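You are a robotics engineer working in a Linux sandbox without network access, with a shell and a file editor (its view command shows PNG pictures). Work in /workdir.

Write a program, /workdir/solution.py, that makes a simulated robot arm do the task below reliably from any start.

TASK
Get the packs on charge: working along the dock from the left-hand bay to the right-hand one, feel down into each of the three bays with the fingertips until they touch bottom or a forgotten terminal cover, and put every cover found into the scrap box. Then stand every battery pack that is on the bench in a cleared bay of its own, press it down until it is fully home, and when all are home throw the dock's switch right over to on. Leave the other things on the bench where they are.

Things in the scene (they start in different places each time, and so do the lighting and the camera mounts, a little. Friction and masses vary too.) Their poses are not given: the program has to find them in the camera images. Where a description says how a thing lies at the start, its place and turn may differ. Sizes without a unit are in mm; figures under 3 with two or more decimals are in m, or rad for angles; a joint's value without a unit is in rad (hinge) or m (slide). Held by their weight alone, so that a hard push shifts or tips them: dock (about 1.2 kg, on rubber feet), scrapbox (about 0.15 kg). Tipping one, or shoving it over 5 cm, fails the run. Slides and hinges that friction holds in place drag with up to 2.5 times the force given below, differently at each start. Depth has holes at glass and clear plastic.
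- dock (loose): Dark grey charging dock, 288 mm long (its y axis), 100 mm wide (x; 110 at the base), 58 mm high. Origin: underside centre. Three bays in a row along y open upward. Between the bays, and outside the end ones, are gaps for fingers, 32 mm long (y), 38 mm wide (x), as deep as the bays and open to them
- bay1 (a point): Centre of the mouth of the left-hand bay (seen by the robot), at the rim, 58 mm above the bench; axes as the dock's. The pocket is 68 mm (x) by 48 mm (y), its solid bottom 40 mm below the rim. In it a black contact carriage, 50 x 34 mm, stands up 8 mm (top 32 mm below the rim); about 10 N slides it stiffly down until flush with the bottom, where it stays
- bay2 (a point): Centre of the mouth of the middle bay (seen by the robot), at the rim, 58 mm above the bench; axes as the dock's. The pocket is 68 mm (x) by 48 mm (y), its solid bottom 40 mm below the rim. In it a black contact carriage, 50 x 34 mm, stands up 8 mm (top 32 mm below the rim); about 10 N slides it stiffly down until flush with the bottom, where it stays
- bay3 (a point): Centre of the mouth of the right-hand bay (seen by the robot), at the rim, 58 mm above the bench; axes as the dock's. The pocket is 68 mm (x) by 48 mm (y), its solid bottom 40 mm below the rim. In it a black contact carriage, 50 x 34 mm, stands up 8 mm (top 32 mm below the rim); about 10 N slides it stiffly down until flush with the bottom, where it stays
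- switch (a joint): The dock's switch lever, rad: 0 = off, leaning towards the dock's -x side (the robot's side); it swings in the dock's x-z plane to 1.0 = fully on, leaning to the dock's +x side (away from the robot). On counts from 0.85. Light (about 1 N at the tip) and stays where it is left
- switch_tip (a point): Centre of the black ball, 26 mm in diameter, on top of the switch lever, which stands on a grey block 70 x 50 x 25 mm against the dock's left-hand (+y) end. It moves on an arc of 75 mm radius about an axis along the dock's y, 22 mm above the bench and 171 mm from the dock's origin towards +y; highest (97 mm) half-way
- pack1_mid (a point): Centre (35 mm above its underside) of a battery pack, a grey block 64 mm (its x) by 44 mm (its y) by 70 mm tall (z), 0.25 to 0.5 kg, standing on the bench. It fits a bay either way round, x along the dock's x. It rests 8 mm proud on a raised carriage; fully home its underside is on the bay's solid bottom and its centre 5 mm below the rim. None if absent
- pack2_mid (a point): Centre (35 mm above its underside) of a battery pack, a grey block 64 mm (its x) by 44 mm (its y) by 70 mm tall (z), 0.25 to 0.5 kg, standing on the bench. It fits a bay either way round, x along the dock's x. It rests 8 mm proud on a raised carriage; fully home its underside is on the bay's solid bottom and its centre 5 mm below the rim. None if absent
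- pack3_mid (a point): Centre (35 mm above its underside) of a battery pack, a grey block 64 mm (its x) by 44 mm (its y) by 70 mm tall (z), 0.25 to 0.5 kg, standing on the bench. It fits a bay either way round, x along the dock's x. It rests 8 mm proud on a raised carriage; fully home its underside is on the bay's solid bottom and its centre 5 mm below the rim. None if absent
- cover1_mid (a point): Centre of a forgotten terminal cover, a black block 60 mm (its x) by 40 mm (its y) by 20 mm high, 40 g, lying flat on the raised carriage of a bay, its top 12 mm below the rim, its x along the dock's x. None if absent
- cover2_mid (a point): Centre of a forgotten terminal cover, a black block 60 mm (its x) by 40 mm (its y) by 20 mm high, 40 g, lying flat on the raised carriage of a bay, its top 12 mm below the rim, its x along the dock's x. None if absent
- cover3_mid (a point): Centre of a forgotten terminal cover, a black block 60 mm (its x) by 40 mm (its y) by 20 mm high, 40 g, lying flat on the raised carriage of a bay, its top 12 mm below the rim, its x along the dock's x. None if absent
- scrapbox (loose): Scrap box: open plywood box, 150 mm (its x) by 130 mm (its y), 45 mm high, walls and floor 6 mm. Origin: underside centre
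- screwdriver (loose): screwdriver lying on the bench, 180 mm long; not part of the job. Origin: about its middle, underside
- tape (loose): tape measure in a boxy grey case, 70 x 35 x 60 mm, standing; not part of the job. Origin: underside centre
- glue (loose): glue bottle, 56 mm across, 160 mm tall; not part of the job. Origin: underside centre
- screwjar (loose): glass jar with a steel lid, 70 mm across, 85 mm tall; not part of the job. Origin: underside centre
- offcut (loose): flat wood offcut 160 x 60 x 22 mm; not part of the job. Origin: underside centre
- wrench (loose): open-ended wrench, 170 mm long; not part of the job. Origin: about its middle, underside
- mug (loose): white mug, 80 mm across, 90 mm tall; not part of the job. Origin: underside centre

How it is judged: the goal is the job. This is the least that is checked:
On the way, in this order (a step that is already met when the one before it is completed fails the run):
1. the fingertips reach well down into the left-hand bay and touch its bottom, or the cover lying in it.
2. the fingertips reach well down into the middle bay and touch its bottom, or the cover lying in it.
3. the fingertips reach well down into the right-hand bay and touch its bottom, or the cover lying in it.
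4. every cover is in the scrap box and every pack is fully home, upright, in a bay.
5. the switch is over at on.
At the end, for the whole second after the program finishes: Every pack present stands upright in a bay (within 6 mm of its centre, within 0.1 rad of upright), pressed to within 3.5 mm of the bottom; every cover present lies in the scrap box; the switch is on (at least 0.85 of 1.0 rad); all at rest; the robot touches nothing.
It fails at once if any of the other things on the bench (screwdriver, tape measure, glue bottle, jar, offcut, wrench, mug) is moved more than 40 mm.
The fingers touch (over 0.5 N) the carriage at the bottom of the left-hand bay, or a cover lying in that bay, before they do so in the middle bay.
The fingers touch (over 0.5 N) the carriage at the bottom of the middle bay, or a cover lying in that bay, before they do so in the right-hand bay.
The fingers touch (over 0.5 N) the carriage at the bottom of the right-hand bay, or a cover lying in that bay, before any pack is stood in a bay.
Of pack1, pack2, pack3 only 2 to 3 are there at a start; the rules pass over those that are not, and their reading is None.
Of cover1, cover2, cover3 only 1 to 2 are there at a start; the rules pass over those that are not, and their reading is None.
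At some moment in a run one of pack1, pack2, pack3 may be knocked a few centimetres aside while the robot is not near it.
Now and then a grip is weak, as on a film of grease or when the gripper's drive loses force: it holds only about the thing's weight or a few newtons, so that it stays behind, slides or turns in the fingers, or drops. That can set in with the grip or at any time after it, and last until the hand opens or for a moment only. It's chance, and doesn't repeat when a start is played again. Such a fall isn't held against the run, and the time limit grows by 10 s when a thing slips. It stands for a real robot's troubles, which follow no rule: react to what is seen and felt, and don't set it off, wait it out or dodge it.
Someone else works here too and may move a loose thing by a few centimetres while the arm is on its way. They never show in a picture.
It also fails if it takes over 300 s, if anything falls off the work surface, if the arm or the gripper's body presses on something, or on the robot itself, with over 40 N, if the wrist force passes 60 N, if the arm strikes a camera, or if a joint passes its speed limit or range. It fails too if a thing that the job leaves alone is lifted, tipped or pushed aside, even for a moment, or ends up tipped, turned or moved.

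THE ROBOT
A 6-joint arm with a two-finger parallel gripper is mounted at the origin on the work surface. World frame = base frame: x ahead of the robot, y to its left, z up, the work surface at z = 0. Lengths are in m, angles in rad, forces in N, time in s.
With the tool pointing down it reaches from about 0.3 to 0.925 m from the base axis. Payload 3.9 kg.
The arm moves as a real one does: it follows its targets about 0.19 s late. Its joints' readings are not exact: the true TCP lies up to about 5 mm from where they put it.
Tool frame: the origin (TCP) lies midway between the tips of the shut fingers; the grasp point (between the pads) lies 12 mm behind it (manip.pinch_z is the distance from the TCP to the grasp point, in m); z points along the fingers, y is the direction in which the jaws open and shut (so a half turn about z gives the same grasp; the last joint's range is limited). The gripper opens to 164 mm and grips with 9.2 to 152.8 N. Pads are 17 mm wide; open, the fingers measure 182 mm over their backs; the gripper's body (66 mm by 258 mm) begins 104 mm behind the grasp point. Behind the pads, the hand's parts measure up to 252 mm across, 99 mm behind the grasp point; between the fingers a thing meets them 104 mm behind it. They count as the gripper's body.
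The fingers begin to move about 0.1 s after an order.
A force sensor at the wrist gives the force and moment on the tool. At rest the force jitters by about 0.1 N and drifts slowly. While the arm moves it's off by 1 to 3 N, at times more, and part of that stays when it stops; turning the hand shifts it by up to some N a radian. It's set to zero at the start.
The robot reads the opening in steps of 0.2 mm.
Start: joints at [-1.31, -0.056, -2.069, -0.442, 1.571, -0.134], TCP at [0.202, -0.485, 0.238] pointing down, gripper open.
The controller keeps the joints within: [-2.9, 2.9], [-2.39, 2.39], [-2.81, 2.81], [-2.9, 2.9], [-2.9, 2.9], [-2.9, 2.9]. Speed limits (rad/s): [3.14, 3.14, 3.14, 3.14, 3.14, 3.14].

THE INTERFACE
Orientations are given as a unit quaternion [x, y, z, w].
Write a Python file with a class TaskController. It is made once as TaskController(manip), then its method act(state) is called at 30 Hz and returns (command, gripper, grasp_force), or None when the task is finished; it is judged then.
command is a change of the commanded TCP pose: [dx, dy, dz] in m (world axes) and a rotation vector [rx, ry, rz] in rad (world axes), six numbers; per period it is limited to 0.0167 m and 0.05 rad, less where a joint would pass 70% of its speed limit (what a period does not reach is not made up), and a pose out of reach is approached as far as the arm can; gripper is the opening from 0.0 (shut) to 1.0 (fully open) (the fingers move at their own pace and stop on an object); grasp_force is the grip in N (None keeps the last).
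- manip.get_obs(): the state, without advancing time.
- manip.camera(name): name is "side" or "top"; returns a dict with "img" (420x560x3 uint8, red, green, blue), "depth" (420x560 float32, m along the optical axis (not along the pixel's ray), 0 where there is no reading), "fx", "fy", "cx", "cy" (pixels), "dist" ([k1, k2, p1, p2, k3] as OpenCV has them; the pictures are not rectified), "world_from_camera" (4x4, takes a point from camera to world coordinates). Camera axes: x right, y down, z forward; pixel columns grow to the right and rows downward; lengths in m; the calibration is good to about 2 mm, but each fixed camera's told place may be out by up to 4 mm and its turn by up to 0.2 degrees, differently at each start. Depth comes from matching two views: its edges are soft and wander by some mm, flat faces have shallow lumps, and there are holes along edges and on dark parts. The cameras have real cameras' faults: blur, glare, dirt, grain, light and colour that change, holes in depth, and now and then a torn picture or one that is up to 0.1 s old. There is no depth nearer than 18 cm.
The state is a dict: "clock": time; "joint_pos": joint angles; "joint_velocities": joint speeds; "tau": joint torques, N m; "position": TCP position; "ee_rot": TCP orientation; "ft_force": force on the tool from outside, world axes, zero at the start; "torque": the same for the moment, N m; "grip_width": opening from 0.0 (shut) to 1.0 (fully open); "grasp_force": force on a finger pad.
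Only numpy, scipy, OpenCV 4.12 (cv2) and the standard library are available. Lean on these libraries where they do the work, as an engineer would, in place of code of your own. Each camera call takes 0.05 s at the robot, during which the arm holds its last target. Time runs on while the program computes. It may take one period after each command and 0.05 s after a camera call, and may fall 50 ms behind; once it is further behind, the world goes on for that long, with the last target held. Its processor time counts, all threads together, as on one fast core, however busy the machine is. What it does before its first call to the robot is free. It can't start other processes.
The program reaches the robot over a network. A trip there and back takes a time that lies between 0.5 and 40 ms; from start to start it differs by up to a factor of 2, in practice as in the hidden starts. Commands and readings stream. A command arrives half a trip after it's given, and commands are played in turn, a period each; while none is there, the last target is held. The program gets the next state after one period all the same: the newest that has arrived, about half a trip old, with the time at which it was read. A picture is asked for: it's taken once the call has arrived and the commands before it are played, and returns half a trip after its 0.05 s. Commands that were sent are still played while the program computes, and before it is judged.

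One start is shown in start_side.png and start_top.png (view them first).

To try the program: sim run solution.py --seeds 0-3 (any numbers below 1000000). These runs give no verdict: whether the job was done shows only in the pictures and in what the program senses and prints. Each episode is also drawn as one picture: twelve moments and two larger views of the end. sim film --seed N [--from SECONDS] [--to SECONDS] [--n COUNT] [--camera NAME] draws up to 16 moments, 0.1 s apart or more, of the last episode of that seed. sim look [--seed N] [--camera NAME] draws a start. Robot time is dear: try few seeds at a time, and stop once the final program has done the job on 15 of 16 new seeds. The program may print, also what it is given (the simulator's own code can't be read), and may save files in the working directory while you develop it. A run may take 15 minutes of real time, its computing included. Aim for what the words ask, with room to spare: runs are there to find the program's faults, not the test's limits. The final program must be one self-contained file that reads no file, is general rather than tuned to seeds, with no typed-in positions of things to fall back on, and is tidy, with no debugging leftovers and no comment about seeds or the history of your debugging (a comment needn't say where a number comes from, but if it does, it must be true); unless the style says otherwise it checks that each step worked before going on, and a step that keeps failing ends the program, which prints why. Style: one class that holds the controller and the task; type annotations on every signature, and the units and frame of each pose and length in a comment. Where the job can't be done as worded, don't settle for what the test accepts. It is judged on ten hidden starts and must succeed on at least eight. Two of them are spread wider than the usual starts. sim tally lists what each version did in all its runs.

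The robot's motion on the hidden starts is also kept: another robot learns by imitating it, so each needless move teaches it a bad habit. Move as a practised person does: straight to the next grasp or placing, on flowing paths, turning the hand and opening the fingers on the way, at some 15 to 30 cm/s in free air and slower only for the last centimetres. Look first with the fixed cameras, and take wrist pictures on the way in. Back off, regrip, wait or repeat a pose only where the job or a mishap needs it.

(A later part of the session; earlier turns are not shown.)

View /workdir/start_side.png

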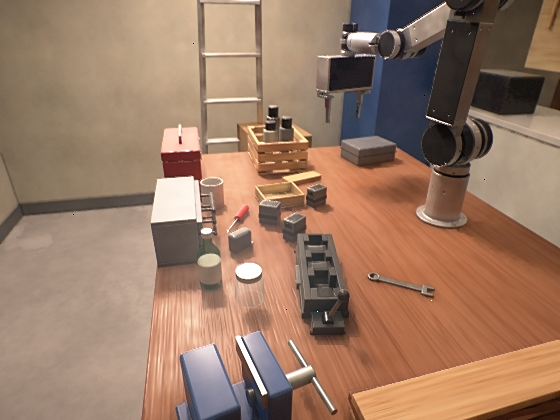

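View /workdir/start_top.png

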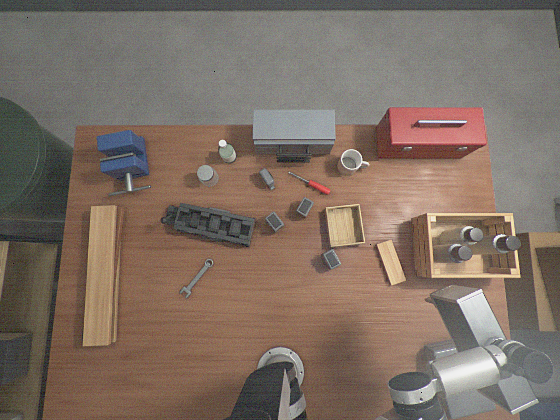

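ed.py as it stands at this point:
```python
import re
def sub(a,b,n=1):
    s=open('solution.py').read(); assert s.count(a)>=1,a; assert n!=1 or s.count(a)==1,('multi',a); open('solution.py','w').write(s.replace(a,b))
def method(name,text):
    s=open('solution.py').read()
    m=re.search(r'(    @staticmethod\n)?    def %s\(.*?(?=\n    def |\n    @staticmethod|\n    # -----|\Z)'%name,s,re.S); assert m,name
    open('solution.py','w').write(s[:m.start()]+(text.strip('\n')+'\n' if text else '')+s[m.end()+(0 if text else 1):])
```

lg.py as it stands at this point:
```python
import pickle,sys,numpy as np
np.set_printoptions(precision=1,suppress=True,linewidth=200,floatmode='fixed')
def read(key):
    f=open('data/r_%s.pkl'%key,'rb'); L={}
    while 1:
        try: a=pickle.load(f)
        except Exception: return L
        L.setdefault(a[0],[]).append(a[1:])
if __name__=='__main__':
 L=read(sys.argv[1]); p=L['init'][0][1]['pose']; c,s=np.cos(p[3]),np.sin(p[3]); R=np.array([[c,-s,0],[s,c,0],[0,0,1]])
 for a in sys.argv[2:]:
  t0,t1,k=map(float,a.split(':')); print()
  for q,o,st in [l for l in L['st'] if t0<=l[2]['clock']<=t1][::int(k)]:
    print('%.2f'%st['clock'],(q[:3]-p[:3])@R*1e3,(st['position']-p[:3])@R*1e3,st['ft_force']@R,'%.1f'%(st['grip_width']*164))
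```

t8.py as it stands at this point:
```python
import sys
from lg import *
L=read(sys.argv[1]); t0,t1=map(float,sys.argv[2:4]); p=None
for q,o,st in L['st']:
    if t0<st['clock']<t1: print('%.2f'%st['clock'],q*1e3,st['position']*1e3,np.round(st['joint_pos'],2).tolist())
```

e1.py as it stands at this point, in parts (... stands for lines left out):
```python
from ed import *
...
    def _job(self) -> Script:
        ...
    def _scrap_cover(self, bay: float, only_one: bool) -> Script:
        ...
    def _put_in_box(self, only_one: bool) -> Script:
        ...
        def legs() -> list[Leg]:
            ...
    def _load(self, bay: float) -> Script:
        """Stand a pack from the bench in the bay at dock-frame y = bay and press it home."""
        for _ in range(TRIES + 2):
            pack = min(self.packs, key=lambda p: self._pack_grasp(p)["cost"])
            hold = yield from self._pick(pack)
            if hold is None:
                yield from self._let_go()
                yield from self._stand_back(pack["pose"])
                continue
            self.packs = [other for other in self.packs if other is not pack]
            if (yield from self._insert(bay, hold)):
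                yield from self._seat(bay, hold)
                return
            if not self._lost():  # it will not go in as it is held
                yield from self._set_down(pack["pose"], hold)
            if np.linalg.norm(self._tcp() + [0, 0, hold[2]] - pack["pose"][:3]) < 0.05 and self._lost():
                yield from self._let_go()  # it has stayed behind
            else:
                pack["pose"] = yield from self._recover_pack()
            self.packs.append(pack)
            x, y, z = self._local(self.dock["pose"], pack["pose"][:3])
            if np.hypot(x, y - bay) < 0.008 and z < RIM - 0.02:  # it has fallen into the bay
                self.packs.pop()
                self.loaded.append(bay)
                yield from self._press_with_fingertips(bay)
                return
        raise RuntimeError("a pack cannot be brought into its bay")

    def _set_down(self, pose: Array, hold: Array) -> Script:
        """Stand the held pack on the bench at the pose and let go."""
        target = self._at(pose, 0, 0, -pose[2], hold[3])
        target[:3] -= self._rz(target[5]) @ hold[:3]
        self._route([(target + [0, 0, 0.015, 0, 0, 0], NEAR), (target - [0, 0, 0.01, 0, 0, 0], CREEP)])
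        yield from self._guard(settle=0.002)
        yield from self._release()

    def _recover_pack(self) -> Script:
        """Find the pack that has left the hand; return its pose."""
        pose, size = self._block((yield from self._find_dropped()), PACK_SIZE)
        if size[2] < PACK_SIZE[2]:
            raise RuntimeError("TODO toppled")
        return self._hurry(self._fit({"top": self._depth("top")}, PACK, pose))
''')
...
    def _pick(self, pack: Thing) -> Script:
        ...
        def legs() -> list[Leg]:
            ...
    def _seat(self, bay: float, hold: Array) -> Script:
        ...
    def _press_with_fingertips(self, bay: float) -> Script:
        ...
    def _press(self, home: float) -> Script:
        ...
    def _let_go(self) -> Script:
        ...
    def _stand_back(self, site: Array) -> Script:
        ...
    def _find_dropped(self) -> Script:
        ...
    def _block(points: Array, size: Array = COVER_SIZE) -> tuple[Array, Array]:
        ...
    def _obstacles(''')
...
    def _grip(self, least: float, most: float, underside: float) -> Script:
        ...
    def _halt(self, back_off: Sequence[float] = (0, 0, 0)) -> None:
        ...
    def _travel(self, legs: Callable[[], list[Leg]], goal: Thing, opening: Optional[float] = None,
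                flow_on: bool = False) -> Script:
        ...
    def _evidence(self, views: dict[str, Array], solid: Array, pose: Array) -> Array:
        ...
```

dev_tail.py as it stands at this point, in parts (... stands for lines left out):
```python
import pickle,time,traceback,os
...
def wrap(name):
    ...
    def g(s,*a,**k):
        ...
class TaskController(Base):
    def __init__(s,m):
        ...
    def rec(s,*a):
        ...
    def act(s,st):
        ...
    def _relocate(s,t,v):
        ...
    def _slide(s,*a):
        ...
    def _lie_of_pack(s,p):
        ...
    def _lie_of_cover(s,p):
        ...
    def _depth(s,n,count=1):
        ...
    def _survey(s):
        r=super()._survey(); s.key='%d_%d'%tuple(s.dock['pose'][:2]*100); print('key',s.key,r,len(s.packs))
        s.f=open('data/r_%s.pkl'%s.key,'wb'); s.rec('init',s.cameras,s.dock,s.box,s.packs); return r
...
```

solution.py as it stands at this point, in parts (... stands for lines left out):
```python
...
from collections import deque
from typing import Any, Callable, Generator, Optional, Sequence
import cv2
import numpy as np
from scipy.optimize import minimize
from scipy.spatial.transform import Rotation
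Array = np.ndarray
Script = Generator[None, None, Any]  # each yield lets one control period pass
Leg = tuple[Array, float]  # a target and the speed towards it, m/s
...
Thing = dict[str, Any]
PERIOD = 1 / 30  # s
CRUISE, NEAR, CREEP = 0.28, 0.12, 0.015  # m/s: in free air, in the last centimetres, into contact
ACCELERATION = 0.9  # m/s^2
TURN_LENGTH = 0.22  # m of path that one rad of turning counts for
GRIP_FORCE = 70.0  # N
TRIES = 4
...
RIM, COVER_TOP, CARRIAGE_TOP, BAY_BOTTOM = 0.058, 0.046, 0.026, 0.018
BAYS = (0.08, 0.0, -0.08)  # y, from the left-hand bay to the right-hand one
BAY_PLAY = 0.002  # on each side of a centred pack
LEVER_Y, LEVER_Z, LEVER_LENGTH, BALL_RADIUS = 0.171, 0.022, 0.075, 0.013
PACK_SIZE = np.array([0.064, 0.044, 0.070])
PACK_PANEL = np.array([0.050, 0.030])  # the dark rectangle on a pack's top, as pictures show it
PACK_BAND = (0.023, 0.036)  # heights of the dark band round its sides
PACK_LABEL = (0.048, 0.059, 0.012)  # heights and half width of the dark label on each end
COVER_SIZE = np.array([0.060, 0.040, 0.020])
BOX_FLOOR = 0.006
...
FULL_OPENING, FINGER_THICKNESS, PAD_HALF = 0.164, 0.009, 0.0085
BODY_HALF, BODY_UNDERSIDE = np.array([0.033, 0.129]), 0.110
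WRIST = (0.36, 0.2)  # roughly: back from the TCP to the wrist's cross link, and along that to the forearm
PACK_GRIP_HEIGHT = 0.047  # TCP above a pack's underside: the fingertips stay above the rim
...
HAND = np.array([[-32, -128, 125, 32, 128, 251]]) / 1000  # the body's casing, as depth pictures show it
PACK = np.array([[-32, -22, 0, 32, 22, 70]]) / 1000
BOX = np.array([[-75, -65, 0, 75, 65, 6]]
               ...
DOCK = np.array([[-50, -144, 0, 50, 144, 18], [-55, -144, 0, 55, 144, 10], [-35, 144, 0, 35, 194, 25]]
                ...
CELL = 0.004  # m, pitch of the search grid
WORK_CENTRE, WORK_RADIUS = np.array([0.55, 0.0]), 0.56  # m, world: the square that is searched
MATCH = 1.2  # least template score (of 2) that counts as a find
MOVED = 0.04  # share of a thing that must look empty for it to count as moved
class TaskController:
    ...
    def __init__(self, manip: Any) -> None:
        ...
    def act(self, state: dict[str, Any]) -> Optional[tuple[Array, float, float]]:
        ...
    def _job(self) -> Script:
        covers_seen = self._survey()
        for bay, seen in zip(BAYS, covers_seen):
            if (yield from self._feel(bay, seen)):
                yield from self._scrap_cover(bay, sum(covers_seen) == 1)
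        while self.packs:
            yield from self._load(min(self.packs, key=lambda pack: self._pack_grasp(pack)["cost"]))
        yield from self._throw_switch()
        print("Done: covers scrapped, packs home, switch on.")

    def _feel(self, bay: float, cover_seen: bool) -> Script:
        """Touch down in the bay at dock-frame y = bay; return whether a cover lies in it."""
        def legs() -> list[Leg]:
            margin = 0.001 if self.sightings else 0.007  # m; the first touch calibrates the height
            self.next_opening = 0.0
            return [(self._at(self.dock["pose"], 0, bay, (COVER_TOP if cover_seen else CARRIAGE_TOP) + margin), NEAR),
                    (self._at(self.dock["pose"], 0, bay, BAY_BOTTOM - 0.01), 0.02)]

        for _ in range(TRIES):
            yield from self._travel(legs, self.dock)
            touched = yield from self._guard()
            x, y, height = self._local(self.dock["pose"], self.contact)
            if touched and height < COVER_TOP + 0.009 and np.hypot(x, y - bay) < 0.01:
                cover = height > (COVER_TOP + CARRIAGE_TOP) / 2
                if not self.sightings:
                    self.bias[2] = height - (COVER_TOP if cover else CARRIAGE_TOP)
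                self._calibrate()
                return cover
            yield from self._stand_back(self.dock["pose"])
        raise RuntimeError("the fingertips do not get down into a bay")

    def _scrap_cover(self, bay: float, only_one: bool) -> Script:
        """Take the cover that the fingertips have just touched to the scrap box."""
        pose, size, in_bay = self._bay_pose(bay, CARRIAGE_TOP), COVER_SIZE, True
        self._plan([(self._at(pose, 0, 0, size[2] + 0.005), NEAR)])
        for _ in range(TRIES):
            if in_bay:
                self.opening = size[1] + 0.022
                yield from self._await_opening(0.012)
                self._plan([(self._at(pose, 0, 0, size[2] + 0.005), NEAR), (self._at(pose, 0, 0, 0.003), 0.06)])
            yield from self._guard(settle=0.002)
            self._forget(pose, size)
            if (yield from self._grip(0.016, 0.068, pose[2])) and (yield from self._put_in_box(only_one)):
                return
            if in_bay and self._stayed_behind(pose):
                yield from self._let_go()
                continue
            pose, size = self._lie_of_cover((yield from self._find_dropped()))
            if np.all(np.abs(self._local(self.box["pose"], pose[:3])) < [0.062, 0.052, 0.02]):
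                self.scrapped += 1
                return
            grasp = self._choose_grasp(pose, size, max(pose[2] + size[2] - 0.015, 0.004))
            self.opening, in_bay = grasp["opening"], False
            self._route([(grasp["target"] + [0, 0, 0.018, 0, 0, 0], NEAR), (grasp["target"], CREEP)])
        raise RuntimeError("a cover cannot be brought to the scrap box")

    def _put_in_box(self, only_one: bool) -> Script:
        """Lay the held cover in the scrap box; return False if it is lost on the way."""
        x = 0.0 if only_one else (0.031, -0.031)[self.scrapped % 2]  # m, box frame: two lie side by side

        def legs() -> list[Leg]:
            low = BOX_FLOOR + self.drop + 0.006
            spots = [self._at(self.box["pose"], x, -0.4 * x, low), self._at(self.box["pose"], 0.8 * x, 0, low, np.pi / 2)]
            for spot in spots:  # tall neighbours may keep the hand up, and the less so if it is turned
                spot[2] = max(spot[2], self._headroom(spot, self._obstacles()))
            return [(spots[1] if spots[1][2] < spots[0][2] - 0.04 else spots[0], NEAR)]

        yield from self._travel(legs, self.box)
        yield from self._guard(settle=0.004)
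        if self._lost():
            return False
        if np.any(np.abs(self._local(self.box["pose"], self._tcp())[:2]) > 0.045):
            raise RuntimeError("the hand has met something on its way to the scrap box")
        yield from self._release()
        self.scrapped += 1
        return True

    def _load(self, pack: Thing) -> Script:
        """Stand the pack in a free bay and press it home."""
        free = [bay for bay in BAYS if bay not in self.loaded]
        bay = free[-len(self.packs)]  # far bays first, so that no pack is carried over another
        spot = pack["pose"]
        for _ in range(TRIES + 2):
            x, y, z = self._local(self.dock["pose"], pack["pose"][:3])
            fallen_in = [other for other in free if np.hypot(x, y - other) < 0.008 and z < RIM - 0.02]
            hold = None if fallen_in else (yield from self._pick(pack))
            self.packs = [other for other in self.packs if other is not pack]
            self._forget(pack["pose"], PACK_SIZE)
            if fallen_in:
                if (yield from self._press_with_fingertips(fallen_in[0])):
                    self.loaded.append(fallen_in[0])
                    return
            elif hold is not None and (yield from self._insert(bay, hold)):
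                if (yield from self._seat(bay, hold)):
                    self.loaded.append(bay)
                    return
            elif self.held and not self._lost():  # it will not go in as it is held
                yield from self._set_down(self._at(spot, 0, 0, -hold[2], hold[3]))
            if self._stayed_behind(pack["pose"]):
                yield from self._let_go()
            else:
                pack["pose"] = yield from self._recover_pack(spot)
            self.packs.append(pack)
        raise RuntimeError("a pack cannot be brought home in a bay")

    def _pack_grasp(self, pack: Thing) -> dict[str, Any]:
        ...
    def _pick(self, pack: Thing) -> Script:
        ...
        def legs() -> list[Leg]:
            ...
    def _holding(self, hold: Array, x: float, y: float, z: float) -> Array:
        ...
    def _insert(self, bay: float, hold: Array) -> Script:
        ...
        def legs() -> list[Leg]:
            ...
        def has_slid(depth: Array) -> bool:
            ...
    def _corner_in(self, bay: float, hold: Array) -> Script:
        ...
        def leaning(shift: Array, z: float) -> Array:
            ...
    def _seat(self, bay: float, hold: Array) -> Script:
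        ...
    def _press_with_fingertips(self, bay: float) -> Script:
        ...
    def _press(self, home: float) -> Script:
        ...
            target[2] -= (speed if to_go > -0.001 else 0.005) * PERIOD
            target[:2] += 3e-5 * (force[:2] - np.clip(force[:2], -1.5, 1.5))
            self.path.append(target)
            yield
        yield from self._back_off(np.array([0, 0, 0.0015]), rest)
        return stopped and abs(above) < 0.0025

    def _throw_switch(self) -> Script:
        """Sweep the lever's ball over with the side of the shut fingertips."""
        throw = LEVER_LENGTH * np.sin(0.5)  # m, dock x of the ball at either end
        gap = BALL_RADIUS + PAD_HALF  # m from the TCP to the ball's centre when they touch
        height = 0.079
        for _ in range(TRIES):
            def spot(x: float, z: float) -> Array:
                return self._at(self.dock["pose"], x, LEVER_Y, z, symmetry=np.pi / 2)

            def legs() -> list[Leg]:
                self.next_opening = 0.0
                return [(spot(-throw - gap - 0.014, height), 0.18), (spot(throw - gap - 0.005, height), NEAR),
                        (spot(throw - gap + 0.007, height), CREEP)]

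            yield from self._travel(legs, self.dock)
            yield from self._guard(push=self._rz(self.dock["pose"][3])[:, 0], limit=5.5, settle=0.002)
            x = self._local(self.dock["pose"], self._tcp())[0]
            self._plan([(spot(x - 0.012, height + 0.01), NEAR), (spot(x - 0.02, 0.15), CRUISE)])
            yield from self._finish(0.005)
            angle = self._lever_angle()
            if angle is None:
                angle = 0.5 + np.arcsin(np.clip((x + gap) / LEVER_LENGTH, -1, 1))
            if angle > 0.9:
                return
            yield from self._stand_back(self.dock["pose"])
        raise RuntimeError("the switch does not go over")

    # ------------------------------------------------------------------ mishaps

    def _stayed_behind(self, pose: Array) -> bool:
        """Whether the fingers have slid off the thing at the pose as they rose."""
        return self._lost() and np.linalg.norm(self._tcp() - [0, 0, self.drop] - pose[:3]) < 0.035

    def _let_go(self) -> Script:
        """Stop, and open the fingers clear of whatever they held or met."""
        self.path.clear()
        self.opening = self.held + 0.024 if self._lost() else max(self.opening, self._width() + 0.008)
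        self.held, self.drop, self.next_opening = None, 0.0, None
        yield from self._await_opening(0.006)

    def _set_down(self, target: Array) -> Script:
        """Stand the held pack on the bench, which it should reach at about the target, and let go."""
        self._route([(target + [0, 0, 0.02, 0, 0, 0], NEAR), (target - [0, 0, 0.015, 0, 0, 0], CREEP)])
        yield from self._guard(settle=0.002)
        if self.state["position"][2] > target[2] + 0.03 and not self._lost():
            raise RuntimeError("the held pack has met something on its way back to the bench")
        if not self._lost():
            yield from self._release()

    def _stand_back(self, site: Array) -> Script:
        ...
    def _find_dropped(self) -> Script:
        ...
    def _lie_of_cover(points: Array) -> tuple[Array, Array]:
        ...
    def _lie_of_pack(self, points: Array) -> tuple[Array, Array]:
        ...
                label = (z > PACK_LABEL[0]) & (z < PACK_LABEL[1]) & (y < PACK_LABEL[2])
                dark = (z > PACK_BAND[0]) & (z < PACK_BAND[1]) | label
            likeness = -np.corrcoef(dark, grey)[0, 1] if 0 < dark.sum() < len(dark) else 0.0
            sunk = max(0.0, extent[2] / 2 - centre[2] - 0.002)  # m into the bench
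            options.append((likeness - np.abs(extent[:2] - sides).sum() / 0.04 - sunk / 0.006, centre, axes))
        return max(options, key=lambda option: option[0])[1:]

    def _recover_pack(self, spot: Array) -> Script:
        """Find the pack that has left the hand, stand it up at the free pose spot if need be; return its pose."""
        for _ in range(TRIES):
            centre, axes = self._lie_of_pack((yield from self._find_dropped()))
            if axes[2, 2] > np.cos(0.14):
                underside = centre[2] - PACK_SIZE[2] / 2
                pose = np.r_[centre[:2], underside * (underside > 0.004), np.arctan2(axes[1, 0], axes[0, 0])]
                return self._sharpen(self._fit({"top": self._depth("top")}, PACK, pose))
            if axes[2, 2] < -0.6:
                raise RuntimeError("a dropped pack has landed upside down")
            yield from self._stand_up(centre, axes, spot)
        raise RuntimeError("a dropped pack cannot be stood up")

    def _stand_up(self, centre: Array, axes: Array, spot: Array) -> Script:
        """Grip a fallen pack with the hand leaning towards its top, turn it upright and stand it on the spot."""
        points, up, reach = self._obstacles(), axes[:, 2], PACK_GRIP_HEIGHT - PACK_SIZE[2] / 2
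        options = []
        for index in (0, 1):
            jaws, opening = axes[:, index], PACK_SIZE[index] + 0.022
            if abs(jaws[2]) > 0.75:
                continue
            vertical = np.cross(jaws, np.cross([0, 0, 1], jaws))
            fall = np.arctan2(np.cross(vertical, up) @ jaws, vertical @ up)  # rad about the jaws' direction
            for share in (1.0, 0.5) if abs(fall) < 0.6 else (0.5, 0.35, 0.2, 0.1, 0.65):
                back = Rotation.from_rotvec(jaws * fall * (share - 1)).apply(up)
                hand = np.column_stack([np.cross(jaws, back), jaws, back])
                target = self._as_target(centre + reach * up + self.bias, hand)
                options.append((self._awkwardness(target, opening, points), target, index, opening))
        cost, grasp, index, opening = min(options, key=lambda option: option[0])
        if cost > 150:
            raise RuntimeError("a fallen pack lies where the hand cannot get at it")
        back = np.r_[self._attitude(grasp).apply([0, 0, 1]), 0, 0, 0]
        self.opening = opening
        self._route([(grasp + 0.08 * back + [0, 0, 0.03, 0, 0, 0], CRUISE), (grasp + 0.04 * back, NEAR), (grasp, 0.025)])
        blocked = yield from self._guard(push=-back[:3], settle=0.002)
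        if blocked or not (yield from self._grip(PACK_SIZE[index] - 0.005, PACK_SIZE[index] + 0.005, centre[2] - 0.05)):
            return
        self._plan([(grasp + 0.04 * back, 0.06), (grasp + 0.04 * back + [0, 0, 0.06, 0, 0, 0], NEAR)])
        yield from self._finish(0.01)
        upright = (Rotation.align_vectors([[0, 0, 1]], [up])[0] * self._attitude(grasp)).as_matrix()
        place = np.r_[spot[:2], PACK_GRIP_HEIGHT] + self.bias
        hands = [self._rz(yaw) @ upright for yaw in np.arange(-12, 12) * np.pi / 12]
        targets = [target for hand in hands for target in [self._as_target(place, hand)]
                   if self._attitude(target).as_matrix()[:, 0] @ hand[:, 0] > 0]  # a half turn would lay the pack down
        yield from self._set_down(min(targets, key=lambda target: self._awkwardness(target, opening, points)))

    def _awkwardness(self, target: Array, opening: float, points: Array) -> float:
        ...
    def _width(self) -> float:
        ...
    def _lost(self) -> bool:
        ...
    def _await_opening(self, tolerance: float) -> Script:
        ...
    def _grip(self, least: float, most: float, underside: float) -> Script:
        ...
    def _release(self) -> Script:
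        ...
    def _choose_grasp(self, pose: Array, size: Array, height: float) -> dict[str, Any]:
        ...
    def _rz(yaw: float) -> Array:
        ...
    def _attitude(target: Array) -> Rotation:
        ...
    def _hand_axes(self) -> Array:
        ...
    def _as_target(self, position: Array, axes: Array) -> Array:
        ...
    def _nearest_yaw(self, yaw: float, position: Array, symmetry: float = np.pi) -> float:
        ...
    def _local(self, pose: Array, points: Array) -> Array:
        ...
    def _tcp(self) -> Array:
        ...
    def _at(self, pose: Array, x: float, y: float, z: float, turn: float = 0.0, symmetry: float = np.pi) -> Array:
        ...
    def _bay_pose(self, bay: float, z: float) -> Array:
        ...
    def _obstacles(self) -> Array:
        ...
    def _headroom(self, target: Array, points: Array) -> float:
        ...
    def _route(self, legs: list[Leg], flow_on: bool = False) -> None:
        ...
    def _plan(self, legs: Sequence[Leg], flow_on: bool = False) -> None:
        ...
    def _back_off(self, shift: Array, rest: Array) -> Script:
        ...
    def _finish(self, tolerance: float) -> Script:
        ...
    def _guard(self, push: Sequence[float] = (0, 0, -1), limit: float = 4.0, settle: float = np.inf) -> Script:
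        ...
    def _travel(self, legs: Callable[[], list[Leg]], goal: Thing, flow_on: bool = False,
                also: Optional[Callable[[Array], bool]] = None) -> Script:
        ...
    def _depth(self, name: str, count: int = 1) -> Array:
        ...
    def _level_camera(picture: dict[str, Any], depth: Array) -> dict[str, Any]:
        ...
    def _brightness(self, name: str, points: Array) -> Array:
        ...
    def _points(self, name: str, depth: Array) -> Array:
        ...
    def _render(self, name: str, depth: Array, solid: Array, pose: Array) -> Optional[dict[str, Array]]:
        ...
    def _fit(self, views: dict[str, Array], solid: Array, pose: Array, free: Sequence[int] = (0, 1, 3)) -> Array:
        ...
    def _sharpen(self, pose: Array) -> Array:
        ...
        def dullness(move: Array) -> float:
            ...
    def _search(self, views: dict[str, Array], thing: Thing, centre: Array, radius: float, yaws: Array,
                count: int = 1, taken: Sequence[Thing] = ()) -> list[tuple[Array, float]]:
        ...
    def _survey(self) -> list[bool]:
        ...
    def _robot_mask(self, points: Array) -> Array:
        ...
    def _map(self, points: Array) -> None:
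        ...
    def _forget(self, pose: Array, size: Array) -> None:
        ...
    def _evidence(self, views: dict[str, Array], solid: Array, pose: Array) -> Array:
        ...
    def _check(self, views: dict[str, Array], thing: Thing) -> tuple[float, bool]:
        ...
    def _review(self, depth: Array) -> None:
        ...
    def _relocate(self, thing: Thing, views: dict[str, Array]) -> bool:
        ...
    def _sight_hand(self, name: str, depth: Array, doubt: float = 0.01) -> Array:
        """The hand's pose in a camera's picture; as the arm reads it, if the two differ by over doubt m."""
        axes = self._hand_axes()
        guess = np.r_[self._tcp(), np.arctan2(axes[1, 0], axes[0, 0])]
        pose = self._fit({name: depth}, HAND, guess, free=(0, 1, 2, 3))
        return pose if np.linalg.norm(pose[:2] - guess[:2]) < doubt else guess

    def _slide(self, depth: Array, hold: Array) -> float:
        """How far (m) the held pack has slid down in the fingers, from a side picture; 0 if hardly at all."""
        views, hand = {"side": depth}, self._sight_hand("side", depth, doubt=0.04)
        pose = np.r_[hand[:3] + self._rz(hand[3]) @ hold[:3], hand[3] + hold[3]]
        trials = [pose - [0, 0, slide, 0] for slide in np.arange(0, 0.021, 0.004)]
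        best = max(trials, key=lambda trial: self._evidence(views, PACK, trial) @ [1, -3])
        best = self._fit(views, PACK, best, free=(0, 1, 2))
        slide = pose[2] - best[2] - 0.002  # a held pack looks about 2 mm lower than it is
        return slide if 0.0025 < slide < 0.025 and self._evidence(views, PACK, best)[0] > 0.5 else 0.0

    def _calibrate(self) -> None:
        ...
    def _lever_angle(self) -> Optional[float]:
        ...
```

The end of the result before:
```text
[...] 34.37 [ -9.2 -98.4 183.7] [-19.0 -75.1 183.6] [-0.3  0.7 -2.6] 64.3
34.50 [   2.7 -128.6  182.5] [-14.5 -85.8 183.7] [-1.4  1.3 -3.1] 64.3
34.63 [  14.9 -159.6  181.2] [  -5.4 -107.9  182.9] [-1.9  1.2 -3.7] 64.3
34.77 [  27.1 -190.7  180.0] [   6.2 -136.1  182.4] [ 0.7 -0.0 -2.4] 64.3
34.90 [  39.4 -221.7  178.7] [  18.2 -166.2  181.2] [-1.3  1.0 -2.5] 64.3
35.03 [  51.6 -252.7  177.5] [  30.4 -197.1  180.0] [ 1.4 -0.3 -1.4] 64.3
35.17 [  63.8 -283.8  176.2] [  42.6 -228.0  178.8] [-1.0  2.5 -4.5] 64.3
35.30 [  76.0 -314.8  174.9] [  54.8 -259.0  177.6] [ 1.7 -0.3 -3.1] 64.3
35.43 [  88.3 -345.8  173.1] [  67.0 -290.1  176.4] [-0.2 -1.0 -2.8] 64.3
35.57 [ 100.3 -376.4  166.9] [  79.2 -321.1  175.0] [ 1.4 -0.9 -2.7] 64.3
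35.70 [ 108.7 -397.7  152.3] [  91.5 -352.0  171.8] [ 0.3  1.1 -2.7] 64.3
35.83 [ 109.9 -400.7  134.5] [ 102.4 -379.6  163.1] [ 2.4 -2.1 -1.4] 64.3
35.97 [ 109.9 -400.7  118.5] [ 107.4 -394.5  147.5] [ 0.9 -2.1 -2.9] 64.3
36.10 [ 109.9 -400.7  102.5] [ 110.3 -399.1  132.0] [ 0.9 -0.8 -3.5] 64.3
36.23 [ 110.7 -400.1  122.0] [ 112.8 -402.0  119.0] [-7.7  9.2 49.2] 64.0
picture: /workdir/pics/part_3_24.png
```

```bash
cd /workdir; cat > e7.py <<'E'
from ed import *
sub('''        spot = pack["pose"]
''','')
sub("self._at(spot, 0, 0, -hold[2], hold[3]))","self._at(np.r_[self._free_spot(), 0, self.target[5]], 0, 0, -hold[2]))")
sub("self._recover_pack(spot)","self._recover_pack()")
sub('''def _recover_pack(self, spot: Array) -> Script:
        """Find the pack that has left the hand, stand it up at the free pose spot if need be; return its pose."""''','''def _recover_pack(self) -> Script:
        """Find the pack that has left the hand and stand it up if need be; return its pose."""''')
sub("self._stand_up(centre, axes, spot)","self._stand_up(centre, axes)")
sub("axes: Array, spot: Array) -> Script:","axes: Array) -> Script:")
sub("turn it upright and stand it on the spot.","turn it upright and set it down.")
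sub("np.r_[spot[:2], PACK_GRIP_HEIGHT]","np.r_[self._free_spot(), PACK_GRIP_HEIGHT]")
sub('''        yield from self._set_down(min(targets, key=lambda target: self._awkwardness(target, opening, points)))
''','''        costs = [self._awkwardness(target, opening, points)
                 + self._awkwardness((target + self.target) / 2, opening, points[:0]) for target in targets]
        yield from self._set_down(targets[np.argmin(costs)])
''')
sub('''    def _set_down(''','''    def _free_spot(self) -> Array:
        """World x and y (m) of a bare patch of bench near the hand, at a comfortable reach."""
        height = cv2.GaussianBlur(np.nan_to_num(self.scene[..., 2], nan=0.02), (0, 0), 1.0)
        under, around = (cv2.dilate(height, cv2.getStructuringElement(cv2.MORPH_ELLIPSE, (n, n))) for n in (33, 61))
        places = self.scene[..., :2]
        cost = (200 * np.maximum(under, 0.003) + 5 * around + np.linalg.norm(places - self._tcp()[:2], axis=-1)
                + 10 * np.maximum(np.abs(np.linalg.norm(places, axis=-1) - 0.5) - 0.1, 0) + 10 * (height < -0.01))
        return places.reshape(-1, 2)[np.nanargmin(cost)]

    def _set_down(''')
sub('''        yield from self._travel(legs, self.box)
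        yield from self._guard(settle=0.004)
        if self._lost():
            return False
        if np.any(np.abs(self._local(self.box["pose"], self._tcp())[:2]) > 0.045):
            raise RuntimeError("the hand has met something on its way to the scrap box")
        yield from self._release()
        self.scrapped += 1
        return True
''','''        for _ in range(TRIES):
            yield from self._travel(legs, self.box)
            blocked = yield from self._guard(settle=0.004)
            if self._lost():
                return False
            if not blocked or self.contact[2] - self.drop < 0.035:  # not on the box's rim
                yield from self._release()
                self.scrapped += 1
                return True
            yield from self._stand_back(self.box["pose"])
        raise RuntimeError("the held cover does not go down into the scrap box")
''')
sub('''        for _ in range(TRIES):
            yield from self._travel(legs, self.dock)
            touched''','''        for attempt in range(TRIES):
            yield from self._travel(legs, self.dock)
            touched''')
sub('''            if touched and height < COVER_TOP + 0.009 and np.hypot(x, y - bay) < 0.01:
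                cover = height > (COVER_TOP + CARRIAGE_TOP) / 2
''','''            cover = height > (COVER_TOP + CARRIAGE_TOP) / 2
            believable = cover == cover_seen or attempt > 0  # a surprise is felt for twice
            if touched and believable and height < COVER_TOP + 0.009 and np.hypot(x, y - bay) < 0.01:
''')
E
python e7.py; (cat solution.py dev_tail.py; echo 'SALT=0;PR=(.02,.25);CR=(-1,-.5)'; cat inject.py) > inj.py; sim run inj.py --seeds 23-24 | grep -v 'drawn\|stand_back\|find_dr';  cat solution.py dev_tail.py > dev.py; sim run dev.py --seeds 30-39 | grep -v 'drawn'
```

```text
seed 23: ran (31.22 s, 0.51 s of it while the program computed)
  peaks (forces smoothed over 0.04 s; joint_speed as a share of its limit): {'wrist_N': 28.6, 'joint_speed': 0.51}; upsets: ['pack1 was moved 27 mm at 2.2 s']
  printed:
    key 45_26 [False, False, True] 3
      5.3 relocate 1 True [21.3 16.6  0.  10.3]
     18.3 INJECT pack
     15.8- 18.7 _insert False tcp [ -1.4  76.2 130.2] w 38.1 bias [-0.1  2.6  3. ]
       lie [  1.9 125.2  80. ] up [-4.9 99.8  3.1] x [99.8  4.8  3.9]
    Giving up: the held pack has met something on its way back to the bench
seed 24: ran (41.61 s, 0.53 s of it while the program computed)
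  peaks (forces smoothed over 0.04 s; joint_speed as a share of its limit): {'wrist_N': 30.64, 'joint_speed': 0.48}; upsets: ['pack1 was moved 35 mm at 2.7 s', 'pack1 knocked at 32.8 s']
  printed:
    key 41_26 [False, True, True] 2
      5.3 relocate 1 True [-31.4 -14.1   0.    5.8]
     25.7 INJECT pack
     23.9- 26.0 _insert False tcp [  8.3 -33.3 152.3] w 36.9 bias [ 3.1 -2.7  2.9]
       lie [ -0.5 -75.5  77.6] up [-69.1 -25.7  67.5] x [ 64.8 -63.4  42.2]
     37.5 relocate 1 True [ 12.2 -59.4   0.   38.3]
     34.1- 37.8 _set_down  tcp [-172.1   55.5   47.1] w 75.5 bias [ 3.1 -2.7  2.9]
     28.3- 37.8 _stand_up  tcp [-172.1   55.5   47.1] w 75.5 bias [ 3.1 -2.7  2.9]
    Giving up: a thing has left the fingers and cannot be found
2 run
seed 30: ran (44.58 s, 0.54 s of it while the program computed)
  peaks (forces smoothed over 0.04 s; joint_speed as a share of its limit): {'wrist_N': 23.17, 'joint_speed': 0.28}
  printed:
    key 49_26 [True, False, False] 3
    Done: covers scrapped, packs home, switch on.
seed 31: ran (47.18 s, 0.52 s of it while the program computed)
  peaks (forces smoothed over 0.04 s; joint_speed as a share of its limit): {'wrist_N': 26.69, 'joint_speed': 0.42}; upsets: ['pack1 was moved 18 mm at 7.9 s', 'pack3 knocked at 43.2 s']
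  printed:
    key 51_18 [True, False, True] 3
     10.2 relocate 1 True [-0.1 18.1  0.  30. ]
    Done: covers scrapped, packs home, switch on.
seed 32: ran (45.6 s, 0.52 s of it while the program computed)
  peaks (forces smoothed over 0.04 s; joint_speed as a share of its limit): {'wrist_N': 28.53, 'joint_speed': 0.3}; upsets: ['pack3 knocked at 28.0 s']
  printed:
    key 47_19 [True, False, True] 2
     37.4- 39.9 _stand_back  tcp [  54.8 -275.3  162.1] w 0.4 bias [ 1.  -2.8  2.7]
    Done: covers scrapped, packs home, switch on.
seed 33: ran (44.78 s, 0.53 s of it while the program computed)
  peaks (forces smoothed over 0.04 s; joint_speed as a share of its limit): {'wrist_N': 24.54, 'joint_speed': 0.36}; upsets: ['pack1 was moved 18 mm at 2.2 s']
  printed:
    key 45_26 [True, True, False] 2
      5.2 relocate 1 True [18.   2.8  0.   4.7]
     36.3 slide 4.3
    Done: covers scrapped, packs home, switch on.
seed 34: ran (50.5 s, 0.53 s of it while the program computed)
  peaks (forces smoothed over 0.04 s; joint_speed as a share of its limit): {'wrist_N': 29.11, 'joint_speed': 0.29}
  printed:
    key 40_27 [False, True, True] 3
    Done: covers scrapped, packs home, switch on.
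seed 35: ran (48.68 s, 0.52 s of it while the program computed)
  peaks (forces smoothed over 0.04 s; joint_speed as a share of its limit): {'wrist_N': 30.39, 'joint_speed': 0.32}; upsets: ['pack1 was moved 22 mm at 2.0 s']
  printed:
    key 43_10 [True, True, False] 3
      4.6 relocate 1 True [  3.4 -21.9   0.   -4. ]
    Done: covers scrapped, packs home, switch on.
seed 36: ran (38.15 s, 0.47 s of it while the program computed)
  peaks (forces smoothed over 0.04 s; joint_speed as a share of its limit): {'wrist_N': 26.4, 'joint_speed': 0.3}
  printed:
    key 48_9 [True, False, True] 2
    Done: covers scrapped, packs home, switch on.
seed 37: ran (47.73 s, 0.52 s of it while the program computed)
  peaks (forces smoothed over 0.04 s; joint_speed as a share of its limit): {'wrist_N': 41.46, 'joint_speed': 0.37}
  printed:
    key 49_19 [False, False, True] 3
     20.4- 22.5 _press_with_fingertips True tcp [ 0.7 80.1 88.9] w 0.4 bias [-0.1  3.   2.5]
     25.3- 25.9 _insert False tcp [ -72.4 -267.5   99.1] w 36.9 bias [-0.1  3.   2.5]
     26.4- 28.0 _stand_back  tcp [-85.7 -28.  162.2] w 67.6 bias [-0.1  3.   2.5]
     25.9- 28.0 _find_dropped  tcp [-85.7 -28.  162.2] w 67.6 bias [-0.1  3.   2.5]
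       lie [ -76.1 -267.4   35.5] up [ -0.9   1.  100. ] x [-99.9   3.3  -0.9]
     25.9- 28.0 _recover_pack [ 433.2  -70.9    0.  3097.7] tcp [-85.7 -28.  162.2] w 67.6 bias [-0.1  3.   2.5]
    Done: covers scrapped, packs home, switch on.
seed 38: ran (49.28 s, 0.53 s of it while the program computed)
  peaks (forces smoothed over 0.04 s; joint_speed as a share of its limit): {'wrist_N': 31.8, 'joint_speed': 0.38}; upsets: ['pack1 was moved 34 mm at 1.4 s']
  printed:
    key 43_20 [False, True, True] 3
      5.1 relocate 1 True [  4.4 -33.4   0.   -7.7]
    Done: covers scrapped, packs home, switch on.
seed 39: ran (48.97 s, 0.51 s of it while the program computed)
  peaks (forces smoothed over 0.04 s; joint_speed as a share of its limit): {'wrist_N': 22.59, 'joint_speed': 0.28}
  printed:
    key 51_19 [True, False, True] 3
     17.1- 17.5 _put_in_box False tcp [ -1.1 -80.3  51.3] w 28.4 bias [ 4.  -2.7  2.8]
    Done: covers scrapped, packs home, switch on.
10 run
```

```bash
cd /workdir; python lg.py 47_19 35.2:37.6:2; python t8.py 45_26 27.5 32 | awk 'NR%8==0'; python - <<'E'
from lg import *
for key in ['47_19']:
  L=read(key)
  for e in L['ev']: print(e[0],'%.1f %.1f'%e[1:3],end='; ')
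E
ls -t pics | head -14; sim film --seed 32 --from 35.5 --to 45.5 --n 12
```

```text

35.21 [-17.4 -15.0 142.3] [ -2.0 -65.5 127.1] [ 0.2 -1.5  0.4] 72.3
35.27 [-22.6   2.9 142.8] [ -5.5 -52.9 133.3] [0.9 0.1 2.0] 64.0
35.34 [-27.7  20.8 142.8] [ -9.7 -37.9 137.6] [ 0.4 -0.1  0.3] 54.6
35.41 [-32.9  38.8 142.8] [-14.5 -21.5 140.4] [-0.7  0.3  0.8] 44.8
35.48 [-38.1  56.7 142.8] [-19.2  -4.3 142.3] [-1.4  1.0  1.9] 34.9
35.54 [-43.2  74.7 142.8] [-24.3  13.2 143.2] [-0.2 -0.4  1.5] 25.1
35.61 [-48.4  92.6 142.7] [-29.4  31.0 143.6] [0.4 0.5 0.7] 15.0
35.67 [-53.6 110.5 141.8] [-34.6  48.8 143.8] [-0.9  1.0 -0.3] 5.4
35.74 [-58.7 128.3 139.7] [-39.7  66.7 143.8] [-0.0 -0.3  1.5] 1.3
35.81 [-63.7 145.6 135.7] [-44.9  84.6 143.6] [-1.0  1.0  1.3] 0.4
35.95 [-67.6 159.1 129.2] [-56.0 121.2 140.3] [0.0 3.6 0.4] 0.4
36.02 [-69.8 166.5 120.7] [-59.8 133.1 138.3] [ 0.3 -0.5 -0.3] 0.4
36.08 [-70.3 168.3 111.3] [-62.8 143.8 135.4] [-0.7  0.1  0.5] 0.4
36.15 [-70.3 168.3 100.2] [-65.4 153.4 130.3] [-0.3  1.5 -0.1] 0.4
36.22 [-69.8 168.3  89.4] [-67.3 160.4 123.3] [-1.3  1.0 -0.5] 0.4
36.28 [-65.6 168.3  83.4] [-67.8 165.0 115.2] [0.1 1.0 0.2] 0.4
36.35 [-57.6 168.3  81.7] [-68.2 167.1 105.5] [-0.8  2.1 -0.5] 0.4
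36.42 [-49.6 168.3  81.7] [-67.4 168.1  96.5] [-2.3  0.8 -0.8] 0.4
36.48 [-41.6 168.3  81.7] [-64.7 168.3  89.7] [-1.6 -0.0 -0.3] 0.4
36.55 [-33.6 168.3  81.7] [-59.6 168.3  85.5] [-1.9 -0.0  0.1] 0.4
36.62 [-45.5 168.6  83.1] [-52.7 168.7  83.9] [-9.6  0.6  8.2] 0.4
36.68 [-54.8 168.7  84.5] [-44.7 169.5  83.8] [-2.6  0.8  5.5] 0.4
36.75 [-55.6 168.6  88.4] [-41.8 169.2  83.8] [3.0 1.8 0.1] 0.4
36.82 [-56.9 168.5  96.4] [-45.5 168.6  84.0] [-0.6 -0.4 -0.4] 0.4
36.88 [-58.7 168.4 108.3] [-49.6 168.3  85.5] [ 0.0  0.8 -0.8] 0.4
36.95 [-60.7 168.3 122.9] [-52.8 168.1  89.5] [-0.3 -0.6 -2.3] 0.4
37.02 [-62.5 168.3 136.3] [-55.9 167.6  96.1] [-0.3 -0.2 -1.8] 0.4
37.08 [-63.8 168.3 145.7] [-58.2 167.4 105.9] [-2.0 -0.9 -2.3] 0.4
37.15 [-64.4 168.3 150.5] [-59.9 167.6 118.0] [0.2 0.6 0.5] 0.4
37.22 [-64.7 168.3 152.7] [-61.3 167.9 129.6] [-0.4  0.0  0.5] 0.4
37.28 [-64.7 168.3 152.7] [-62.5 168.0 139.0] [-0.8  0.0  0.2] 0.4
37.35 [-64.7 168.3 152.7] [-63.4 168.0 145.4] [-0.2 -0.2  1.4] 0.4
37.42 [-64.7 168.3 153.2] [-64.0 167.9 149.0] [-0.5 -0.4  0.7] 0.4
37.55 [-64.7 168.3 157.3] [-64.6 167.8 151.6] [-0.1  0.1  0.1] 0.4
27.77 [488.1 152.4 151.7   0.0   0.0 -10.8] [504.4  91.0 151.6] [0.04, 0.05, -2.26, -0.74, 1.57, -0.0]
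28.03 [470.1 223.3 148.9   0.0   0.0 -76.1] [485.5 161.8 151.3] [0.18, 0.05, -2.26, -0.74, 1.57, 0.2]
28.37 [ 459.6  264.5  122.6    0.0    0.0 -114.1] [465.7 237.6 143.5] [0.34, 0.09, -2.24, -0.76, 1.57, 0.43]
28.63 [ 459.6  264.6  111.3    0.0    0.0 -114.1] [460.2 261.7 120.7] [0.38, 0.16, -2.26, -0.84, 1.57, 0.5]
28.90 [ 459.6  264.6  107.6    0.0    0.0 -114.1] [459.8 264.1 111.6] [0.39, 0.18, -2.27, -0.88, 1.57, 0.5]
29.17 [ 459.6  264.6  103.8    0.0    0.0 -114.1] [459.7 264.4 107.4] [0.39, 0.19, -2.27, -0.89, 1.57, 0.5]
29.43 [ 459.6  264.6   92.9    0.0    0.0 -114.1] [459.8 264.5 102.4] [0.39, 0.2, -2.28, -0.91, 1.57, 0.5]
29.70 [ 459.6  264.6   80.9    0.0    0.0 -114.1] [459.6 264.4  91.2] [0.39, 0.23, -2.29, -0.95, 1.57, 0.5]
29.97 [ 459.6  264.6   71.9    0.0    0.0 -114.1] [459.6 264.4  79.3] [0.39, 0.26, -2.3, -0.99, 1.57, 0.5]
30.23 [ 459.2  264.5   68.5    0.0    0.0 -114.1] [460.0 264.5  72.3] [0.39, 0.28, -2.31, -1.02, 1.57, 0.5]
30.50 [ 458.6  264.3   66.4    0.0    0.0 -114.1] [459.8 264.5  69.2] [0.39, 0.29, -2.32, -1.03, 1.57, 0.5]
30.83 [ 459.8  264.5   72.3    0.0    0.0 -114.1] [459.0 264.1  68.9] [0.39, 0.29, -2.32, -1.03, 1.57, 0.5]
31.10 [ 459.6  262.9  112.0    0.0    0.0 -114.6] [459.2 264.2  78.8] [0.39, 0.26, -2.3, -0.99, 1.57, 0.5]
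31.37 [ 451.5  205.8  133.7    0.0    0.0 -132.5] [459.0 254.4 116.5] [0.37, 0.16, -2.28, -0.86, 1.57, 0.49]
31.63 [ 441.0  132.1  134.7    0.0    0.0 -155.7] [451.9 194.5 134.6] [0.26, 0.04, -2.34, -0.81, 1.57, 0.4]
31.90 [ 430.5   58.3  134.7    0.0    0.0 -178.8] [441.7 121.3 136.3] [0.11, -0.04, -2.42, -0.8, 1.57, 0.27]
_feel 0.0 5.0; _put_in_box 6.6 10.4; _feel 10.4 13.7; _feel 13.7 15.3; _put_in_box 17.0 20.0; _pick 20.0 22.6; _insert 22.6 25.0; _press 25.0 26.4; _pick 26.6 30.1; _insert 30.1 33.0; _press 33.0 34.4; _stand_back 37.4 39.9; film_77_39.png
film_77_38.png
film_77_37.png
film_77_36.png
film_77_35.png
film_77_34.png
film_77_33.png
film_77_32.png
film_77_31.png
film_77_30.png
film_67_24.png
film_67_23.png
part_3_24.png
film_65_24.png
picture: /workdir/pics/part_4_32.png
```

```bash
cd /workdir; cat > e8.py <<'E'
from ed import *
method('_throw_switch','''
    def _throw_switch(self) -> Script:
        """Sweep the lever's ball over with the side of the shut fingertips."""
        throw = LEVER_LENGTH * np.sin(0.5)  # m, dock x of the ball at either end
        gap = BALL_RADIUS + PAD_HALF  # m from the TCP to the ball's centre when they touch

        def spot(x: float, z: float = 0.079) -> Array:
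            return self._at(self.dock["pose"], x, LEVER_Y, z, symmetry=np.pi / 2)

        def legs() -> list[Leg]:
            self.next_opening = 0.0
            return [(spot(-throw - gap - 0.017), 0.18), (spot(-throw - gap + 0.02), 0.07), (spot(-gap), NEAR)]

        for _ in range(TRIES):
            yield from self._travel(legs, self.dock, flow_on=True)
            forward = self._rz(self.dock["pose"][3])[:, 0]
            if not (yield from self._guard(push=forward, limit=12.0)):
                self._plan([(spot(throw - gap - 0.003), NEAR), (spot(throw - gap + 0.007), CREEP)])
                yield from self._guard(push=forward, limit=5.0, settle=0.002)
            x = self._local(self.dock["pose"], self._tcp())[0]
            self._plan([(spot(x - 0.012, 0.089), NEAR), (spot(x - 0.02, 0.15), CRUISE)])
            yield from self._finish(0.005)
            angle = self._lever_angle()
            if angle is None:
                angle = 0.5 + np.arcsin(np.clip((x + gap) / LEVER_LENGTH, -1, 1))
            if angle > 0.88:
                return
            self._review(self._depth("top"))
        raise RuntimeError("the switch does not go over")
''')
method('_release','''
    def _release(self, look: bool = True) -> Script:
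        """Open the fingers off the held thing; with look, go over the bench while they move."""
        self.opening, self.held, self.drop = self.held + 0.012, None, 0.0
        yield
        if look:
            self._review(self._depth("top"))
        yield from self._await_opening(0.007)
''')
sub('''        if not self._lost():
            yield from self._release()
''','''        if not self._lost():
            yield from self._release(look=False)  # the pack is to show as new at the next look
''')
E
python e8.py; python - <<'E'
s=open('dev_tail.py').read()
s=s.replace("s.dock['pose'][:2]*100)","s.dock['pose'][:2]*1000)").replace("    def _slide(","""    def _lever_angle(s):
        r=super()._lever_angle(); print('lever',r and round(r,3)); return r
    def _slide(""")
open('dev_tail.py','w').write(s)
E
rm data/r_*; (cat solution.py dev_tail.py; echo 'SALT=0;PR=(.02,.25);CR=(-1,-.5)'; cat inject.py) > inj.py; sim run inj.py --seeds 23-24 | grep -v 'drawn\|stand_back\|find_dr'; k=$(ls data | grep r_45 | sed 's/r_//;s/.pkl//'); python t8.py $k 26 33 | awk 'NR%6==0'; python lg.py $k 26:33:4
```

```text
seed 23: ran (30.89 s, 0.48 s of it while the program computed)
  peaks (forces smoothed over 0.04 s; joint_speed as a share of its limit): {'wrist_N': 48.98, 'joint_speed': 0.5}; upsets: ['pack1 was moved 27 mm at 2.2 s']
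  printed:
    key 453_269 [False, False, True] 3
      5.2 relocate 1 True [21.3 16.6  0.  12.2]
     18.3 INJECT pack
     15.8- 18.5 _insert False tcp [ -2.1  68.9 144.4] w 46.1 bias [0.1 2.9 3. ]
     18.5- 18.6 _set_down  tcp [ -2.7  70.4 141.1] w 38.1 bias [0.1 2.9 3. ]
       lie [  4.3 127.6  79.9] up [-2.2 99.9  3.2] x [100.    2.1   2.2]
    Giving up: the held pack has met something on its way back to the bench
seed 24: ran (43.53 s, 0.49 s of it while the program computed)
  peaks (forces smoothed over 0.04 s; joint_speed as a share of its limit): {'wrist_N': 16.98, 'joint_speed': 0.51}; upsets: ['pack1 was moved 35 mm at 2.7 s', 'pack1 knocked at 32.8 s']
  printed:
    key 410_268 [False, True, True] 2
      5.2 relocate 1 True [-31.4 -14.4   0.   18. ]
     17.8- 18.2 _put_in_box False tcp [ -1.1 -80.5  49.9] w 26.6 bias [ 2.9 -3.1  2.9]
     28.1 INJECT pack
     28.2 slide 3.4
     26.2- 28.5 _insert False tcp [  6.3 -22.  148. ] w 39.4 bias [ 2.9 -3.1  2.9]
       lie [ -0.4 -78.9  79.5] up [-72.1 -19.4  66.6] x [-63.   58.3 -51.2]
     36.7- 39.8 _set_down  tcp [-172.8   56.9   53.7] w 69.6 bias [ 2.9 -3.1  2.9]
     30.9- 39.8 _stand_up  tcp [-172.8   56.9   53.7] w 69.6 bias [ 2.9 -3.1  2.9]
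     41.8 relocate 1 True [ 12.2 -59.    0.   20.1]
    Giving up: a thing has left the fingers and cannot be found
2 run
26.18 [  479.0   412.6   103.1  -153.4   -25.4 -1551.1] [478.6 408.9  88.6] [0.66, 0.43, -1.92, -0.7, 1.43, 2.22]
26.38 [  478.7   414.4   115.3  -153.4   -25.4 -1551.1] [479.1 411.6 101.3] [0.66, 0.41, -1.9, -0.67, 1.43, 2.22]
26.57 [  478.5   415.6   133.7  -153.4   -25.4 -1551.1] [479.0 412.6 113.6] [0.67, 0.4, -1.88, -0.63, 1.43, 2.22]
26.77 [  478.5   415.6   157.7  -153.4   -25.4 -1551.1] [478.6 415.7 132.2] [0.67, 0.37, -1.86, -0.58, 1.44, 2.23]
26.98 [  478.5   415.6   180.2  -153.4   -25.4 -1551.1] [478.6 416.0 155.1] [0.67, 0.34, -1.83, -0.52, 1.44, 2.23]
27.18 [  476.9   416.5   182.9  -139.7   -18.2 -1546.0] [478.8 416.2 176.5] [0.67, 0.31, -1.8, -0.46, 1.44, 2.23]
27.38 [  465.9   422.7   183.7   -43.3    33.0 -1510.1] [476.7 417.4 182.9] [0.67, 0.3, -1.79, -0.45, 1.45, 2.22]
27.57 [  444.4   434.8   185.2   144.3   132.5 -1440.3] [466.2 422.8 183.6] [0.64, 0.27, -1.83, -0.48, 1.55, 2.15]
27.77 [  422.5   447.1   186.7   335.2   233.8 -1369.2] [446.8 433.2 184.3] [0.58, 0.24, -1.9, -0.53, 1.74, 2.02]
27.98 [  400.7   459.3   188.2   526.1   335.0 -1298.1] [425.1 445.2 185.4] [0.51, 0.21, -1.98, -0.57, 1.94, 1.88]
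28.18 [  378.8   471.6   189.7   717.0   436.3 -1227.0] [403.1 457.5 187.0] [0.45, 0.21, -2.05, -0.6, 2.15, 1.73]
28.38 [  356.9   483.9   191.2   907.9   537.6 -1156.0] [381.2 470.1 189.3] [0.39, 0.22, -2.12, -0.61, 2.36, 1.56]
28.57 [  335.2   496.2   187.4  1097.9   638.4 -1085.2] [358.8 482.6 190.8] [0.36, 0.25, -2.17, -0.56, 2.56, 1.36]
28.77 [  323.5   502.7   165.3  1199.2   692.1 -1047.5] [335.9 494.3 186.6] [0.34, 0.3, -2.17, -0.39, 2.75, 1.08]
28.98 [  323.5   502.7   140.9  1199.5   692.3 -1047.4] [324.6 500.8 168.1] [0.34, 0.37, -2.14, -0.23, 2.86, 0.85]
29.18 [  323.5   502.7   116.9  1199.5   692.3 -1047.4] [324.3 502.6 145.3] [0.34, 0.43, -2.15, -0.25, 2.88, 0.8]
29.38 [  323.5   502.7    92.9  1199.5   692.3 -1047.4] [324.0 502.7 120.9] [0.34, 0.49, -2.16, -0.32, 2.88, 0.79]
29.57 [  324.4   503.1   107.6  1199.5   692.3 -1047.4] [326.5 504.7 100.5] [0.34, 0.55, -2.17, -0.39, 2.89, 0.78]

26.01 [  1.1 143.7  93.2] [  1.5 142.1  83.7] [ 1.1  2.3 -1.5] 63.8
26.14 [  0.7 144.9 101.1] [  0.6 141.1  86.6] [-0.4 -1.0 -6.2] 63.8
26.27 [  0.2 146.1 109.0] [  1.1 143.0  95.0] [ 0.1 -0.0 -4.0] 63.8
26.41 [ -0.2 147.2 117.7] [  0.8 144.6 103.4] [-0.1 -1.1 -4.6] 63.8
26.54 [ -0.4 148.0 129.9] [  0.6 145.0 111.4] [ 2.0 -5.1 -5.9] 63.8
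26.68 [ -0.5 148.1 145.7] [  0.1 146.9 122.0] [ 0.7 -0.7 -5.4] 63.8
26.81 [ -0.5 148.1 161.7] [ -0.4 148.3 135.8] [-0.7  0.1 -5.8] 63.8
26.94 [ -0.5 148.1 177.4] [ -0.4 148.5 151.2] [ 1.2 -0.4 -5.2] 63.8
27.07 [ -0.5 148.1 182.8] [ -0.4 148.6 166.9] [ 0.0  0.4 -4.1] 63.8
27.21 [ -3.0 149.0 182.9] [ -0.3 148.7 178.5] [-0.0 -0.1 -3.2] 63.8
27.34 [-10.9 151.8 183.4] [ -1.9 149.3 182.3] [-0.4  0.9 -4.1] 63.8
27.48 [-25.5 157.0 184.4] [ -6.5 150.7 183.4] [ 0.8  0.0 -4.2] 63.8
27.61 [-41.3 162.5 185.4] [-16.9 154.1 183.7] [-0.4  0.4 -4.4] 63.8
27.74 [-57.0 168.1 186.4] [-31.0 158.7 184.2] [-0.7  0.2 -3.2] 63.8
27.88 [-72.8 173.7 187.4] [-46.3 164.0 184.8] [ 0.9  0.6 -4.4] 63.8
28.01 [-88.6 179.3 188.5] [-62.1 169.5 185.6] [ 1.0 -0.7 -4.8] 63.8
28.14 [-104.3  184.8  189.5] [-78.0 175.1 186.5] [ 1.5  0.0 -5.1] 63.8
28.27 [-120.1  190.4  190.5] [-93.8 180.8 188.3] [-0.1  1.1 -3.7] 63.8
28.41 [-135.9  196.0  191.3] [-109.6  186.6  189.6] [-0.0 -1.2 -5.0] 63.8
28.54 [-151.6  201.5  189.0] [-125.8  192.2  190.6] [ 0.4 -1.6 -5.8] 63.8
28.68 [-164.6  206.1  178.7] [-142.1  197.7  190.4] [ 1.2 -1.1 -5.5] 63.8
28.81 [-168.1  207.4  160.9] [-157.9  202.2  184.3] [-1.5 -0.1 -4.6] 63.8
28.94 [-168.1  207.4  144.9] [-165.8  205.3  171.8] [-0.5 -0.1 -5.3] 63.8
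29.07 [-168.1  207.4  128.9] [-167.6  206.6  156.6] [-0.9  0.3 -5.3] 63.8
29.21 [-168.1  207.4  112.9] [-167.3  207.5  141.2] [-0.6  1.0 -3.5] 63.8
29.34 [-168.1  207.4   96.9] [-167.6  207.4  124.9] [-1.8  0.2 -4.8] 63.8
29.48 [-168.1  207.4   80.9] [-167.6  207.5  109.0] [-1.4 -0.2 -4.1] 63.8
```

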